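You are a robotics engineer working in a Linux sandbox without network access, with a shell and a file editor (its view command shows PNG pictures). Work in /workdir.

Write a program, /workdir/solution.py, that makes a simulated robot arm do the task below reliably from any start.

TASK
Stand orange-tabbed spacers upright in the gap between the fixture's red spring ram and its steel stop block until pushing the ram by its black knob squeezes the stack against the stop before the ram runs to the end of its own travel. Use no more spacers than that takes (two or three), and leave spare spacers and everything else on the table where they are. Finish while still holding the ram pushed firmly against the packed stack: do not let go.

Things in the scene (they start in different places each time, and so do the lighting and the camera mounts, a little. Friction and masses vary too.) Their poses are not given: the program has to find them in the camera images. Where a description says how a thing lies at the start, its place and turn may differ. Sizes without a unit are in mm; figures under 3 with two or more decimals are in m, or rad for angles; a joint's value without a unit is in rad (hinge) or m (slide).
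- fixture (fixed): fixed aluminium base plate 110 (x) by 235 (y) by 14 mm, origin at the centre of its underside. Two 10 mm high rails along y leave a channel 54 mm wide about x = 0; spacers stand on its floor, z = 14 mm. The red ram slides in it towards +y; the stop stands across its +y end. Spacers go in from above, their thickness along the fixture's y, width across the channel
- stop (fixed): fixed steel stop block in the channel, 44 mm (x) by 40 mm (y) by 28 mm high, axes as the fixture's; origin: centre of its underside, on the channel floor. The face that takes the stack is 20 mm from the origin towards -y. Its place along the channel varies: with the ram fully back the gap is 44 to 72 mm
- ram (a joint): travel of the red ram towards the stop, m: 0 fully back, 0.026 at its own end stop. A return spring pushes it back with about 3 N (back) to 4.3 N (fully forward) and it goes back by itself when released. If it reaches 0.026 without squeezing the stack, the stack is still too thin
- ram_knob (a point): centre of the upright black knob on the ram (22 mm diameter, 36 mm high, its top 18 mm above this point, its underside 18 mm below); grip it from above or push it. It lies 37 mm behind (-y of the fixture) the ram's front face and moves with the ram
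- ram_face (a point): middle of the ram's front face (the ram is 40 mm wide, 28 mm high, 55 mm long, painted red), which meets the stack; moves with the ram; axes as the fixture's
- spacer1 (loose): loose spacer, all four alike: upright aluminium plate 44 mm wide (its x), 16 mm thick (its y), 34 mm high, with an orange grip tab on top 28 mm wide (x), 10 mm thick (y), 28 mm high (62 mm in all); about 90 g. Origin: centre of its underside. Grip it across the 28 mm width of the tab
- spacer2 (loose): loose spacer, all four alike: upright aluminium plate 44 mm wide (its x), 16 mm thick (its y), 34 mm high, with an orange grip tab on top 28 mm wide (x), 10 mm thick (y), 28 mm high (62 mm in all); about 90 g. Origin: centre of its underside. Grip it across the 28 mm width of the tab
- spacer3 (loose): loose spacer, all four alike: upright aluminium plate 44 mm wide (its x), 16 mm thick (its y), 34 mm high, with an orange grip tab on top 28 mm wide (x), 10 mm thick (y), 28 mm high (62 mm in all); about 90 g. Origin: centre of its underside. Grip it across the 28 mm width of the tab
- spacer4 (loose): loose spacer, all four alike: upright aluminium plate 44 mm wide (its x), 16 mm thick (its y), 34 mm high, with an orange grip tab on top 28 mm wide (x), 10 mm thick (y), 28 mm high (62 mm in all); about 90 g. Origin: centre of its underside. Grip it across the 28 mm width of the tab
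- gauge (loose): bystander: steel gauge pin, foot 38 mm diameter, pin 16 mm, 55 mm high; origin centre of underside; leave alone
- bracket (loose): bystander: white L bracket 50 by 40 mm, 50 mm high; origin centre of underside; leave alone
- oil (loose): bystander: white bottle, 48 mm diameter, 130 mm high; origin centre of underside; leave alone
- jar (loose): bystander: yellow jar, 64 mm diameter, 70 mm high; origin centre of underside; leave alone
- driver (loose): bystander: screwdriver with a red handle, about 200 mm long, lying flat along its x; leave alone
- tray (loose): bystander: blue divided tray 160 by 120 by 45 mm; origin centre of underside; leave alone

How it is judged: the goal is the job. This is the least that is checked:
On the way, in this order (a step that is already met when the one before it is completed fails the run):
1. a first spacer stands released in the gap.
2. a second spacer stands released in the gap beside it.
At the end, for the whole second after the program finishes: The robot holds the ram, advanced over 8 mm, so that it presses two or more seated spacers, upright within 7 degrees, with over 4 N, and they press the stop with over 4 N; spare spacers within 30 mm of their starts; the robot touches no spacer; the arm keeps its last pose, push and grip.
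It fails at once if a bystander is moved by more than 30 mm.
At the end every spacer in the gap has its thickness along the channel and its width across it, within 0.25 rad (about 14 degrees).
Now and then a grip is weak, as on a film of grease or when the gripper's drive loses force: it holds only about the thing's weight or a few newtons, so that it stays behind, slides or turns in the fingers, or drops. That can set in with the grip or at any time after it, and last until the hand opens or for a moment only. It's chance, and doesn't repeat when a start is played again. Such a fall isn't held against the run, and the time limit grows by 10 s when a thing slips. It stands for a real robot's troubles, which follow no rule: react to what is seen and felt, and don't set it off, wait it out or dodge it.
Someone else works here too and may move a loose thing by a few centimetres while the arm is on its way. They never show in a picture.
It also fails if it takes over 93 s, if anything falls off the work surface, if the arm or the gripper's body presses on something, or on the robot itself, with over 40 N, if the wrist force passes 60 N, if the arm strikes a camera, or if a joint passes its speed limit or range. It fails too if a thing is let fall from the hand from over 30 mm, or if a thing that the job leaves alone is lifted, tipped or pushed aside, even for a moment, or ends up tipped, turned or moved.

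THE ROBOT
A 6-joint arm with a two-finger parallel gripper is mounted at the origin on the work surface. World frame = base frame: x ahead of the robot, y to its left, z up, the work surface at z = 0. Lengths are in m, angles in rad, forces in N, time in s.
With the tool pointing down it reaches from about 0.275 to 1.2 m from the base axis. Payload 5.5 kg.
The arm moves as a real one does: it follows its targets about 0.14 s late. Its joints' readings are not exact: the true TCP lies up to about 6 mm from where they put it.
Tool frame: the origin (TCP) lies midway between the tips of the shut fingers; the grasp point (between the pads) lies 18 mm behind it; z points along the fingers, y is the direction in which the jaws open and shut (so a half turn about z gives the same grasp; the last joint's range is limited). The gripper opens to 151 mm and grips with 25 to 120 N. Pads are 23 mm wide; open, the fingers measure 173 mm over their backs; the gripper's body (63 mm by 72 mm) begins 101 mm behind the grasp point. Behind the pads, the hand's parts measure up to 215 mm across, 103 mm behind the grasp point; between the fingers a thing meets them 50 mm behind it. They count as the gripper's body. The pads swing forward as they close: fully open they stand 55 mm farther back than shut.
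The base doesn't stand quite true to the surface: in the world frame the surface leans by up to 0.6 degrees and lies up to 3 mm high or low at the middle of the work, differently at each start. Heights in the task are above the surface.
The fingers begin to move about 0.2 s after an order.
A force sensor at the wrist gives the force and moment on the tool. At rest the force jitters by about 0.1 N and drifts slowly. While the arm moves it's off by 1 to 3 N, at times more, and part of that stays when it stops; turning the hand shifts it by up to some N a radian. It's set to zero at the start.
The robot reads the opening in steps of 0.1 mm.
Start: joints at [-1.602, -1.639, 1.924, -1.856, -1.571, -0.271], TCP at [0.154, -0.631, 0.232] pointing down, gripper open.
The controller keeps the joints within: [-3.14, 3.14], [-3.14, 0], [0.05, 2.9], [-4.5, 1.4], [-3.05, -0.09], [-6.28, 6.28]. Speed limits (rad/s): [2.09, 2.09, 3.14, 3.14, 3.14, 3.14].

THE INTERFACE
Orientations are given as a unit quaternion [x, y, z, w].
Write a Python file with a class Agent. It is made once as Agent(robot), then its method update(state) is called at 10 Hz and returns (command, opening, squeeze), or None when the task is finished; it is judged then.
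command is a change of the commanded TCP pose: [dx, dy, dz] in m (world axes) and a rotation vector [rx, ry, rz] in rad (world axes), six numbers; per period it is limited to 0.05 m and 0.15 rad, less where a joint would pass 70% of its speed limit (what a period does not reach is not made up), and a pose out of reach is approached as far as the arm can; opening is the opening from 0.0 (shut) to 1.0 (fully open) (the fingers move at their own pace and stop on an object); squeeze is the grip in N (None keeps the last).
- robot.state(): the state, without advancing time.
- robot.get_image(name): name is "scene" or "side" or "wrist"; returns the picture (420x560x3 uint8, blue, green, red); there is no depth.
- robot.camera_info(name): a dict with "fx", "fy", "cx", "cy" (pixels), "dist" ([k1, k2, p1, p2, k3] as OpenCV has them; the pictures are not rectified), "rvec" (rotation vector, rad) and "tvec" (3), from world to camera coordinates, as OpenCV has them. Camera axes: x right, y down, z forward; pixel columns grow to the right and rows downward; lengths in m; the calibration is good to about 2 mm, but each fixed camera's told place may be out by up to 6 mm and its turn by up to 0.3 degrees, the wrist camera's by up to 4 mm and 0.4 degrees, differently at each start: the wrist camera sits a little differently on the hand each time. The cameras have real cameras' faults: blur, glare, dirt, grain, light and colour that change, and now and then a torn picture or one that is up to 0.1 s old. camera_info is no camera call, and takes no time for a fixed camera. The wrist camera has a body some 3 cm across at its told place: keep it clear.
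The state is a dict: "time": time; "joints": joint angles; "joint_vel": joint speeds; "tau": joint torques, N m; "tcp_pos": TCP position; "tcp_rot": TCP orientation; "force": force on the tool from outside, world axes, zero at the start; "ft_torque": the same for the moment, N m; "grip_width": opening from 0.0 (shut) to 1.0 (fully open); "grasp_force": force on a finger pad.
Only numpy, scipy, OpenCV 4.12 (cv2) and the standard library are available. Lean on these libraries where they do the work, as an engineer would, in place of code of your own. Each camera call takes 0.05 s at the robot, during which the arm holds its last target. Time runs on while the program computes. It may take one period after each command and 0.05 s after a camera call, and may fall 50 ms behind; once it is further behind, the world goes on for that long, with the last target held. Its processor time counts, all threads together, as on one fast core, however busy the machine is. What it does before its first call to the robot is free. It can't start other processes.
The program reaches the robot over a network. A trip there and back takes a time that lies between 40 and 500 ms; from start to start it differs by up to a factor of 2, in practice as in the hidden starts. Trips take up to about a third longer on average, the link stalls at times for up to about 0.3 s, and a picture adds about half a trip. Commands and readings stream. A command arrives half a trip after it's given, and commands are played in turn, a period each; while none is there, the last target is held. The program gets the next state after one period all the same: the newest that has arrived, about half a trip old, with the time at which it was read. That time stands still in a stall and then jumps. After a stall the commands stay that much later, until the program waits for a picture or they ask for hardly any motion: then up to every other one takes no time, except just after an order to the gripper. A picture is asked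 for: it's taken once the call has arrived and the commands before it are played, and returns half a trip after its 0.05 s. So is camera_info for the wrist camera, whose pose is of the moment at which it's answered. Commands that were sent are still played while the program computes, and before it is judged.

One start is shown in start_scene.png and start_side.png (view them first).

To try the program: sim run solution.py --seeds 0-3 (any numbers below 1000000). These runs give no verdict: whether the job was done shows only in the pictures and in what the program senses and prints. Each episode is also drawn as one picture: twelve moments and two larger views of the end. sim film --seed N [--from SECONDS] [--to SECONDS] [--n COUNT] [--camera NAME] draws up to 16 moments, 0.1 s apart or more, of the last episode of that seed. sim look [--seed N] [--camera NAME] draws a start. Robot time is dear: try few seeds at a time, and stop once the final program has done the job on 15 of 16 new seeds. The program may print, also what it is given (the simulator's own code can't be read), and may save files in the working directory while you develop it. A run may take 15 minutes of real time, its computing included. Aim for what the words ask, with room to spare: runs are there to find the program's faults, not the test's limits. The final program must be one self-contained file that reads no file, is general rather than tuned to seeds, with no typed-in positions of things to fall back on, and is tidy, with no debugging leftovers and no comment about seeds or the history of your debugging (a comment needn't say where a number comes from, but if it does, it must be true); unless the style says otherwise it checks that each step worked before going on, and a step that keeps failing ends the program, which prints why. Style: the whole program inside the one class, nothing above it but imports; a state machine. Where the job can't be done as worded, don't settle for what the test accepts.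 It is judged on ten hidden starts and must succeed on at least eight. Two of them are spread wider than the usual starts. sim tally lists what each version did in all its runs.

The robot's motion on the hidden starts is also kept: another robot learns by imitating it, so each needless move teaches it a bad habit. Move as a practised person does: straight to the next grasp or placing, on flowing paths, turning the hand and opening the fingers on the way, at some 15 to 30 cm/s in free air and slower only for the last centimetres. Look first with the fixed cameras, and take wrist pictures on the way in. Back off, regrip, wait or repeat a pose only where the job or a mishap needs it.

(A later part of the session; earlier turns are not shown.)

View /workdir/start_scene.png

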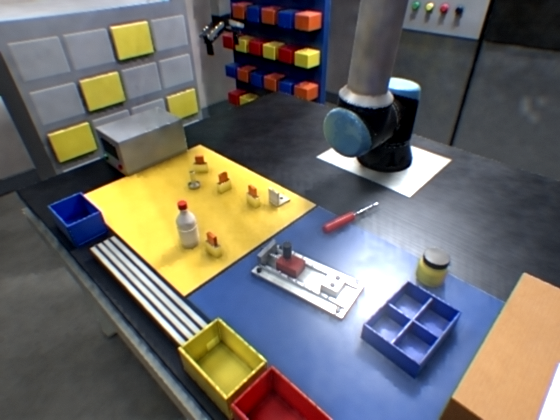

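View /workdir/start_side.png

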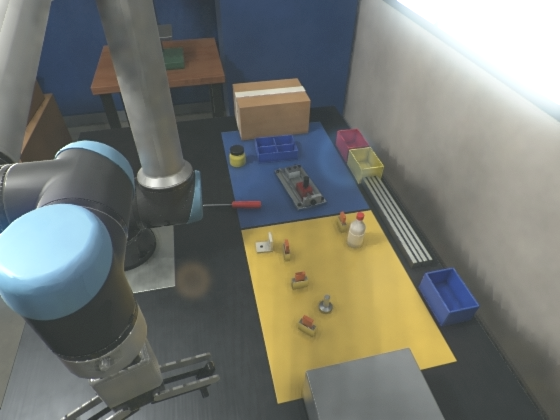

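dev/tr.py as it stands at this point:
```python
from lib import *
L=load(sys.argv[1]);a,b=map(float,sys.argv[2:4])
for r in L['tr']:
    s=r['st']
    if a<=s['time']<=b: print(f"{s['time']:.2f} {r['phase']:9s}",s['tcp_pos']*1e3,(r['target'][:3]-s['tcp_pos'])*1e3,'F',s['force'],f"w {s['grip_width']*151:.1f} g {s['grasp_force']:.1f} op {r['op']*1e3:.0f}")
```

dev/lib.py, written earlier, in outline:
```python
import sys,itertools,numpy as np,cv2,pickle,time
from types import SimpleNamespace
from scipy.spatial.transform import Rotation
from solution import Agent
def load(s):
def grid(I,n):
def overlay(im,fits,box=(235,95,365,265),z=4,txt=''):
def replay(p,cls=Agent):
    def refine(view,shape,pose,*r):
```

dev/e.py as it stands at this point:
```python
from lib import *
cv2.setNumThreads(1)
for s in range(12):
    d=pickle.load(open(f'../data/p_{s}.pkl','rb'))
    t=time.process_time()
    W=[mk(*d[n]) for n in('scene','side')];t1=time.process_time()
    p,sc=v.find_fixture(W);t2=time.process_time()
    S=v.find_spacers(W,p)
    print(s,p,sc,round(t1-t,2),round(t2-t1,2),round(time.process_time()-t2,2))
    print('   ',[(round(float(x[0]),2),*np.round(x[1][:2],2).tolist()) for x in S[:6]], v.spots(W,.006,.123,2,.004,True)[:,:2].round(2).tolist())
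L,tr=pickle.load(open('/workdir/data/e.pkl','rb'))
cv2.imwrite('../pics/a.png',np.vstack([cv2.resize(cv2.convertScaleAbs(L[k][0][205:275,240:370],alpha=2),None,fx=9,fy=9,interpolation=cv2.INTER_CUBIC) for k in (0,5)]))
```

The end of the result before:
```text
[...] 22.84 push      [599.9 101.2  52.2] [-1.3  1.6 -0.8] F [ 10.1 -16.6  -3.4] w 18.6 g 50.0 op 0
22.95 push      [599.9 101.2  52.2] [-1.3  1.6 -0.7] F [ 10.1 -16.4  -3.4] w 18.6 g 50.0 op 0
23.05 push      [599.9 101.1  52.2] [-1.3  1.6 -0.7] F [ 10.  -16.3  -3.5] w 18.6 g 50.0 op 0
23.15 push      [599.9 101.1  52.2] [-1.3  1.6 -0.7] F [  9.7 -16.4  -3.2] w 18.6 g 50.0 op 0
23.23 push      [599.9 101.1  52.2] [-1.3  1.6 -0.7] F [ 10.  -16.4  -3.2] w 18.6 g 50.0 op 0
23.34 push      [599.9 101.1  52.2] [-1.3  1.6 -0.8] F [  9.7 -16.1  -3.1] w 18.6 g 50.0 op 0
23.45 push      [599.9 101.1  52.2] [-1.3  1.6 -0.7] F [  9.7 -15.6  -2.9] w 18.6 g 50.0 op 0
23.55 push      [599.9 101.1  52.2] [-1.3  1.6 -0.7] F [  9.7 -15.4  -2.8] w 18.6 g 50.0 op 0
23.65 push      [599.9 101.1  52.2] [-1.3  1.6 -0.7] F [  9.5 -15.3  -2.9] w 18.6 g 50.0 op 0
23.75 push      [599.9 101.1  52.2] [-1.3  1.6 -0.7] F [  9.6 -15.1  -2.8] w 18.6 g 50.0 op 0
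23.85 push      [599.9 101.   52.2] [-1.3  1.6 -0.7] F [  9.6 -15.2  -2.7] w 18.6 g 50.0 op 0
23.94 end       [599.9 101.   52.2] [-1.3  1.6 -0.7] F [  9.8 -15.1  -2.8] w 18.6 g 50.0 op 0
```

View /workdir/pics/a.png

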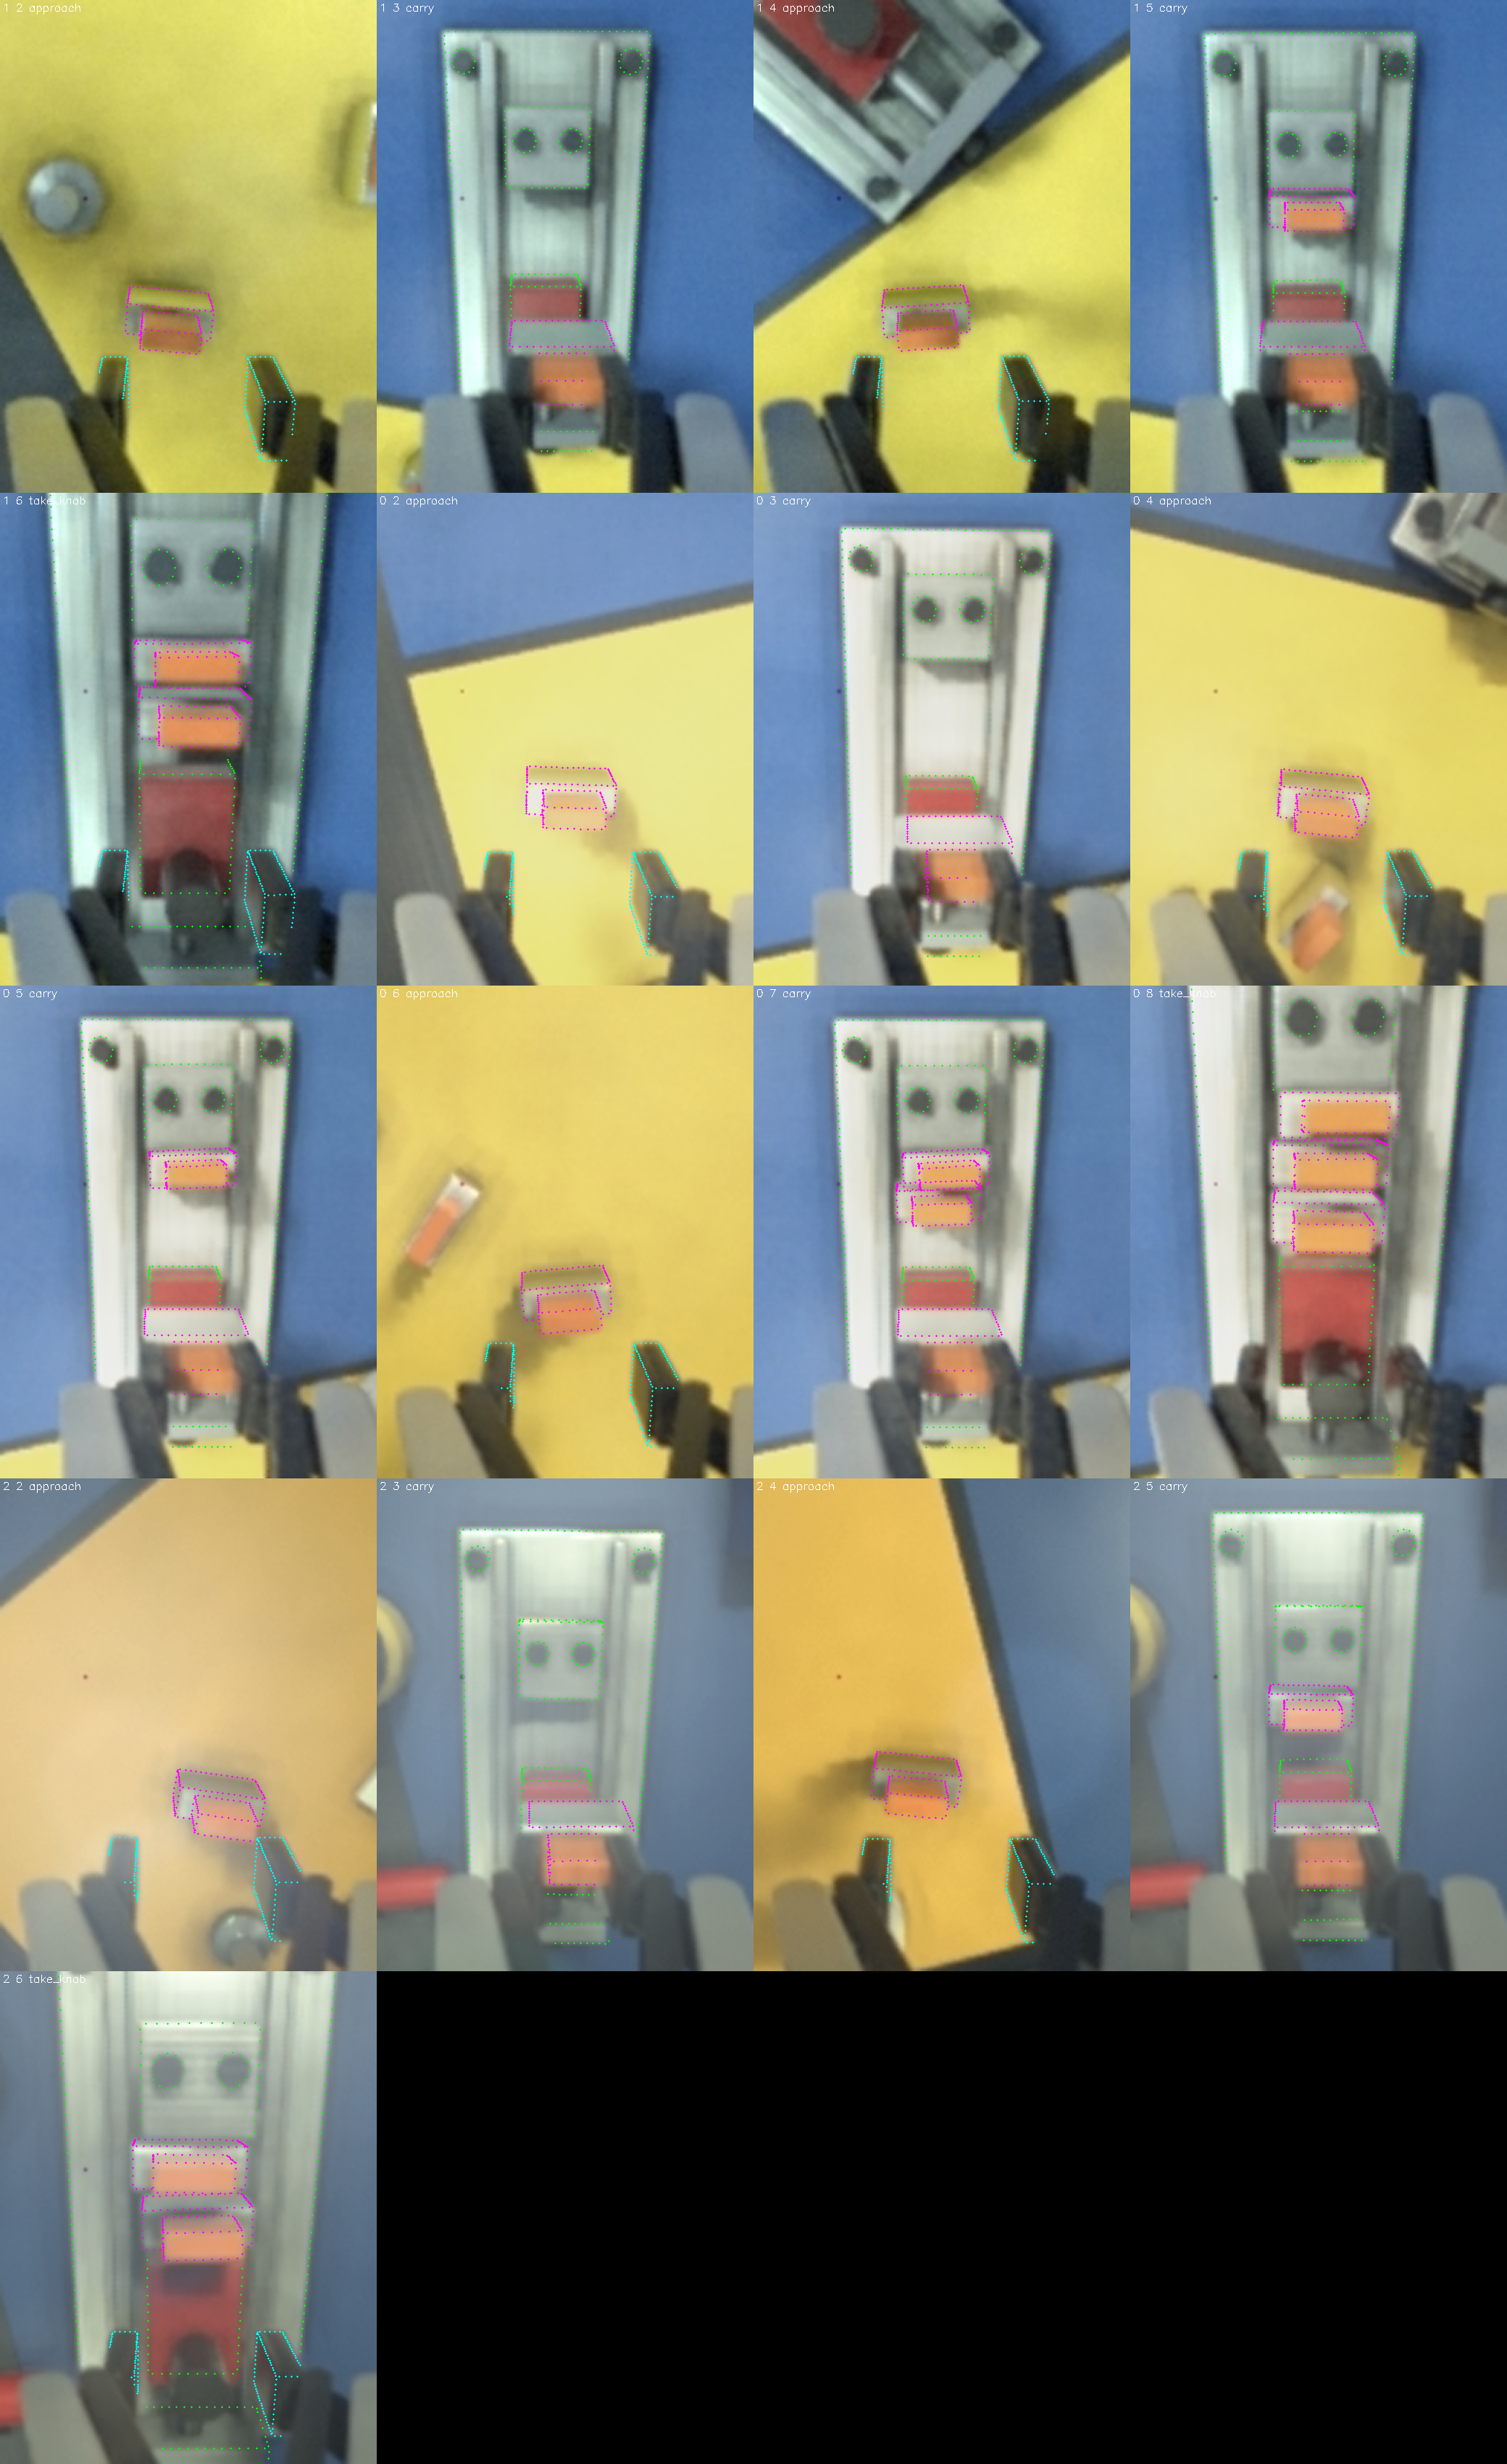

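```bash
cd /workdir/dev; python3 tr.py 2 21.8 24.5; python3 tr.py 0 5.8 11 | cut -c1-120; python3 - <<'E'
from lib import *
I=[]
for s,k in((0,3),(0,5),(2,3),(2,5),(1,3),(1,5)):
    I.append(overlay(load(s)['pics'][k]['im'],[],(265,185,340,255),8,f'{s} {k}'))
cv2.imwrite('../pics/a.png',grid(I,2))
p=load(0)['pics'][2]
for s in range(12):
    d=pickle.load(open(f'../data/p_{s}.pkl','rb'))
    a,w=replay(dict(p,im=d['wrist'][0],st=d['st']));a.links=lambda:[];a.calibrate(w);print(s,a.fits[0]['pose'][:2]*1e3,round(a.fits[0]['share'],2),a.sc)
E
```

View /workdir/pics/a.png

```text
21.95 take_knob [459.4 210.6  51.1] [-0. -0. -0.] F [-0.2  0.2  0.1] w 48.0 g 0.0 op 0
22.05 take_knob [459.4 210.6  51. ] [ 0.  0. -0.] F [-0.1  0.   0.1] w 48.0 g 0.0 op 0
22.15 take_knob [459.4 210.6  51.1] [-0.  0. -0.] F [-0.2  0.1  0. ] w 41.6 g 0.0 op 0
22.25 take_knob [459.4 210.6  51. ] [ 0.  0. -0.] F [-0.2  0.1  0.1] w 25.6 g 0.0 op 0
22.35 take_knob [459.5 210.5  51.4] [-0.2  0.  -0.3] F [-5.9 -1.4 11.6] w 18.8 g 49.1 op 0
22.45 push      [459.5 210.5  51.4] [ 0.2  2.1 -0.3] F [-5.6 -1.1 11. ] w 18.8 g 49.1 op 0
22.55 push      [459.5 210.6  51.4] [ 0.7  5.2 -0.3] F [-5.5 -1.5 10.8] w 18.8 g 49.1 op 0
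22.65 push      [459.6 211.1  51.4] [ 1.2  7.8 -0.3] F [-7.  -3.1 12.7] w 18.8 g 49.1 op 0
22.75 push      [459.9 213.   51.4] [ 1.4  8.9 -0.3] F [-7.6 -3.3 13.4] w 18.8 g 49.2 op 0
22.85 push      [460.4 215.9  51.4] [ 1.1  7.4 -0.3] F [-8.1 -3.1 13.9] w 18.8 g 49.4 op 0
22.95 push      [460.9 218.9  51.4] [ 0.7  4.9 -0.3] F [-8.5 -3.  14.7] w 18.8 g 49.6 op 0
23.05 push      [461.3 221.4  51.4] [ 0.4  2.8 -0.4] F [-9.1 -3.  15.3] w 18.8 g 49.6 op 0
23.15 push      [461.5 222.8  51.4] [ 0.2  1.9 -0.4] F [-9.1 -3.2 15.8] w 18.8 g 49.6 op 0
23.25 push      [461.6 223.6  51.4] [ 0.2  1.6 -0.4] F [-8.9 -3.  15.7] w 18.8 g 49.6 op 0
23.35 push      [461.7 224.1  51.4] [ 0.2  1.6 -0.4] F [-9.1 -3.  15.9] w 18.8 g 49.6 op 0
23.45 push      [461.8 224.7  51.4] [ 0.2  1.6 -0.4] F [-9.3 -3.1 16. ] w 18.8 g 49.6 op 0
23.55 push      [461.9 225.1  51.4] [ 0.2  1.6 -0.4] F [-9.4 -3.3 16.1] w 18.8 g 49.7 op 0
23.65 push      [462.  225.6  51.4] [ 0.2  1.6 -0.4] F [-9.3 -3.1 16.3] w 18.8 g 49.7 op 0
23.75 push      [462.  226.1  51.4] [ 0.2  1.6 -0.4] F [-9.3 -3.2 16.5] w 18.8 g 49.7 op 0
23.85 push      [462.1 226.6  51.4] [ 0.2  1.6 -0.4] F [-9.6 -3.6 16.6] w 18.8 g 49.7 op 0
23.95 push      [462.2 227.1  51.4] [ 0.2  1.6 -0.4] F [-9.7 -3.3 16.8] w 18.8 g 49.7 op 0
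24.05 push      [462.3 227.5  51.4] [ 0.2  1.6 -0.4] F [-11.   -7.   18.9] w 18.8 g 49.9 op 0
24.15 push      [462.3 227.6  51.4] [ 0.2  1.7 -0.4] F [-13.1 -12.3  22. ] w 18.8 g 50.3 op 0
24.24 push      [462.3 227.7  51.4] [ 0.2  1.7 -0.4] F [-14.9 -16.7  24.7] w 18.8 g 50.7 op 0
24.35 push      [462.3 227.7  51.4] [ 0.2  1.6 -0.4] F [-16.6 -20.9  27.1] w 18.8 g 51.0 op 0
24.45 push      [462.3 227.8  51.4] [ 0.1  1.5 -0.4] F [-17.3 -22.7  28.1] w 18.8 g 51.1 op 0
5.85 grasp     [435.3 -73.7  41.5] [ 0.1 -0.  -0.2] F [-0.6 -1.4 -0.3] w 46.5 g 0.0 op 0
5.94 grasp     [435.4 -73.7  41.3] [ 0.  -0.  -0.1] F [-0.6 -1.4 -0.2] w 32.3 g 0.0 op 0
6.05 grasp     [435.9 -74.   41.7] [-0.5  0.3 -0.5] F [-1.1 -1.1  7.5] w 25.3 g 50.1 op 0
6.15 carry     [435.9 -74.   41.7] [-0.5  0.3  2.8] F [-1.1 -1.   7.5] w 25.3 g 50.2 op 0
6.25 carry     [435.9 -74.1  41.7] [-0.5  0.3 12.4] F [-1.3 -0.9  7.6] w 25.3 g 50.2 op 0
6.35 carry     [435.6 -73.9  42.1] [-0.2  0.1 28.2] F [-0.8 -1.1 -1.1] w 25.1 g 50.3 op 0
6.44 carry     [435.2 -73.6  44.6] [ 1.2  0.6 48.1] F [-1.  -1.2 -2. ] w 25.1 g 50.3 op 0
6.55 carry     [435.1 -73.6  53.7] [ 7.8  5.4 61.4] F [-1.4 -1.9 -2.1] w 25.1 g 50.3 op 0
6.65 carry     [435.4 -73.5  68.4] [20.5 15.  61.3] F [-0.4 -1.7 -2.1] w 25.1 g 50.3 op 0
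6.75 carry     [437.4 -72.4  88.5] [38.6 28.7 48.1] F [-1.4 -2.1 -0.8] w 25.1 g 50.3 op 0
6.85 carry     [443.7 -68.2 109.1] [55.4 41.7 27.9] F [-0.9 -2.4  0.8] w 25.1 g 50.4 op 0
6.95 carry     [455.7 -59.6 124.8] [66.5 50.2 12.2] F [-2.1 -2.4  1. ] w 25.1 g 50.4 op 0
7.05 carry     [473.7 -46.5 133.6] [71.7 54.3  3.4] F [-1.5 -2.5  1.1] w 25.1 g 50.4 op 0
7.15 carry     [495.  -30.6 136.6] [73.4 55.5  0.4] F [-0.6 -1.2  0.6] w 25.1 g 50.3 op 0
7.25 carry     [517.7 -13.7 137.3] [73.  55.1 -0.3] F [-1.1 -1.3 -1.3] w 25.1 g 50.3 op 0
7.35 carry     [540.6   3.4 137.4] [69.2 52.2 -0.4] F [-0.1 -1.6 -0.1] w 25.1 g 50.3 op 0
7.45 carry     [563.6  20.5 137.4] [62.6 47.2 -0.4] F [-0.9 -0.6 -0.7] w 25.1 g 50.3 op 0
7.55 carry     [585.5  36.8 137.4] [54.  40.7 -0.4] F [ 0.1 -0.9 -0.8] w 25.1 g 50.3 op 0
7.65 carry     [605.1  51.5 137.3] [44.7 33.7 -0.3] F [-0.8 -1.5 -0.8] w 25.1 g 50.3 op 0
7.74 carry     [620.7  63.2 137.2] [36.6 27.5 -0.2] F [-0.4 -0.7 -0.6] w 25.1 g 50.3 op 0
7.85 carry     [635.8  74.6 137.1] [25.9 19.4 -0.1] F [ 0.1 -1.  -0.5] w 25.1 g 50.3 op 0
7.95 carry     [646.8  82.8 137. ] [16.4 12.3 -0. ] F [-0.5 -0.9 -0.4] w 25.1 g 50.3 op 0
8.05 carry     [654.8  88.9 137.1] [ 8.4  6.3 -0.1] F [-0.3 -0.7 -0.9] w 25.1 g 50.3 op 0
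8.15 carry     [659.8  92.7 136.9] [3.3 2.5 0.1] F [-0.6 -1.2 -0.7] w 25.1 g 50.3 op 0
8.25 carry     [662.2  94.4 136.9] [1.  0.7 0.1] F [-0.5 -1.5 -0.5] w 25.1 g 50.3 op 0
8.35 insert    [662.9  95.  136.9] [ 1.   3.6 -0.2] F [-0.9 -1.6 -0.3] w 25.1 g 50.3 op 0
8.62 insert    [663.1  95.1 136.9] [ 2.8 13.6 -1.1] F [-0.8 -1.6 -0.6] w 25.1 g 50.3 op 0
8.72 insert    [663.3  96.  136.9] [ 5.6 27.3 -2.3] F [-0.6 -1.9 -0.5] w 25.1 g 50.3 op 0
8.82 insert    [664.1  99.9 136.5] [ 7.7 38.1 -3.5] F [-1.1 -2.2 -1.1] w 25.1 g 50.3 op 0
8.93 insert    [666.3 110.  135.7] [ 8.2 40.7 -9.3] F [-1.2 -2.4 -0.2] w 25.1 g 50.3 op 0
9.03 insert    [669.  123.1 134.5] [  6.5  32.6 -21.9] F [-0.8 -1.9 -0.2] w 25.1 g 50.3 op 0
9.12 insert    [671.8 136.3 132.1] [  3.8  19.7 -34.5] F [-0.5 -1.5  0.5] w 25.1 g 50.4 op 0
9.22 insert    [674.2 147.4 125.4] [  1.6   9.5 -42.4] F [-0.8 -0.7 -0. ] w 25.1 g 50.4 op 0
9.32 insert    [675.3 153.4 113.5] [  0.8   4.8 -41.6] F [-0.3 -0.5 -0.3] w 25.1 g 50.3 op 0
9.43 insert    [675.6 155.6  99.2] [  0.8   3.8 -34.4] F [-0.7 -1.1  0. ] w 25.1 g 50.3 op 0
9.52 insert    [675.7 156.7  86.5] [  0.8   3.2 -24.8] F [-1.1 -1.4 -1.3] w 25.1 g 50.3 op 0
9.62 insert    [675.6 157.8  75.5] [  0.9   2.1 -15. ] F [-0.3 -1.4 -1.1] w 25.1 g 50.3 op 0
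9.72 insert    [676.1 158.6  69.4] [  0.4   1.3 -10.1] F [-0.7 -1.5 -1.3] w 25.1 g 50.3 op 0
9.82 insert    [677.  159.3  65.5] [-0.4  0.6  0. ] F [-6.2 -1.4 31.7] w 25.1 g 54.8 op 0
9.93 insert    [677.3 159.6  62.5] [-0.8  0.3  3. ] F [ 4.4 -2.7  0. ] w 25.1 g 50.6 op 48
10.03 insert    [677.3 159.7  60.9] [-0.8  0.2  4.6] F [ 4.8 -2.7 -0.9] w 25.1 g 50.6 op 48
10.12 insert    [677.2 159.7  62.7] [-0.7  0.2  2.8] F [ 4.6 -2.4 -1.6] w 25.1 g 50.5 op 48
10.22 insert    [677.3 159.7  65. ] [-0.7  0.2  0.5] F [ 3.3 -2.4 -1.1] w 25.1 g 50.5 op 48
10.32 insert    [677.  159.8  65.5] [-0.5  0.1 -0.1] F [-0.9 -1.6  0.1] w 32.8 g 0.0 op 48
10.43 approach  [676.6 159.9  65.5] [-0.1 -0.1  3.3] F [-0.6 -1.5  0.1] w 47.7 g 0.0 op 48
10.53 approach  [676.6 159.9  65.5] [-0.4 -1.3 12.9] F [-0.7 -1.5 -0. ] w 48.0 g 0.0 op 48
10.62 approach  [676.5 159.9  65.5] [-2.5 -7.7 27.3] F [-0.7 -1.5 -0.1] w 48.0 g 0.0 op 48
10.72 approach  [676.4 159.7  67.1] [ -7.4 -22.9  37.6] F [-0.6 -1.6 -0.8] w 48.0 g 0.0 op 48
10.82 approach  [676.  159.1  72.8] [-14.7 -45.9  37. ] F [-0.7 -1.3 -1.1] w 48.0 g 0.0 op 48
10.93 approach  [674.9 155.5  83.6] [-22.1 -68.2  26.4] F [-0.2 -0.5 -0.7] w 48.0 g 0.0 op 48
0 [ 0.9 -3.7] 0.24 [0.09]
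1 [-2.9 -3.2] 0.41 [0.13]
2 [-1.1 -5.1] 0.36 [0.11]
3 [-1.7 -1.9] 0.55 [0.12]
4 [-1.7  0.3] 0.41 [0.11]
5 [0.2 0.8] 0.31 [0.1]
6 [ 1.3 -1.8] 0.35 [0.1]
7 [-2.5 -1.9] 0.37 [0.12]
8 [-1.6 -2.7] 0.34 [0.08]
9 [ 0.6 -1.6] 0.31 [0.08]
10 [-3.1 -4. ] 0.39 [0.12]
11 [ 1.  -5.1] 0.45 [0.12]
```

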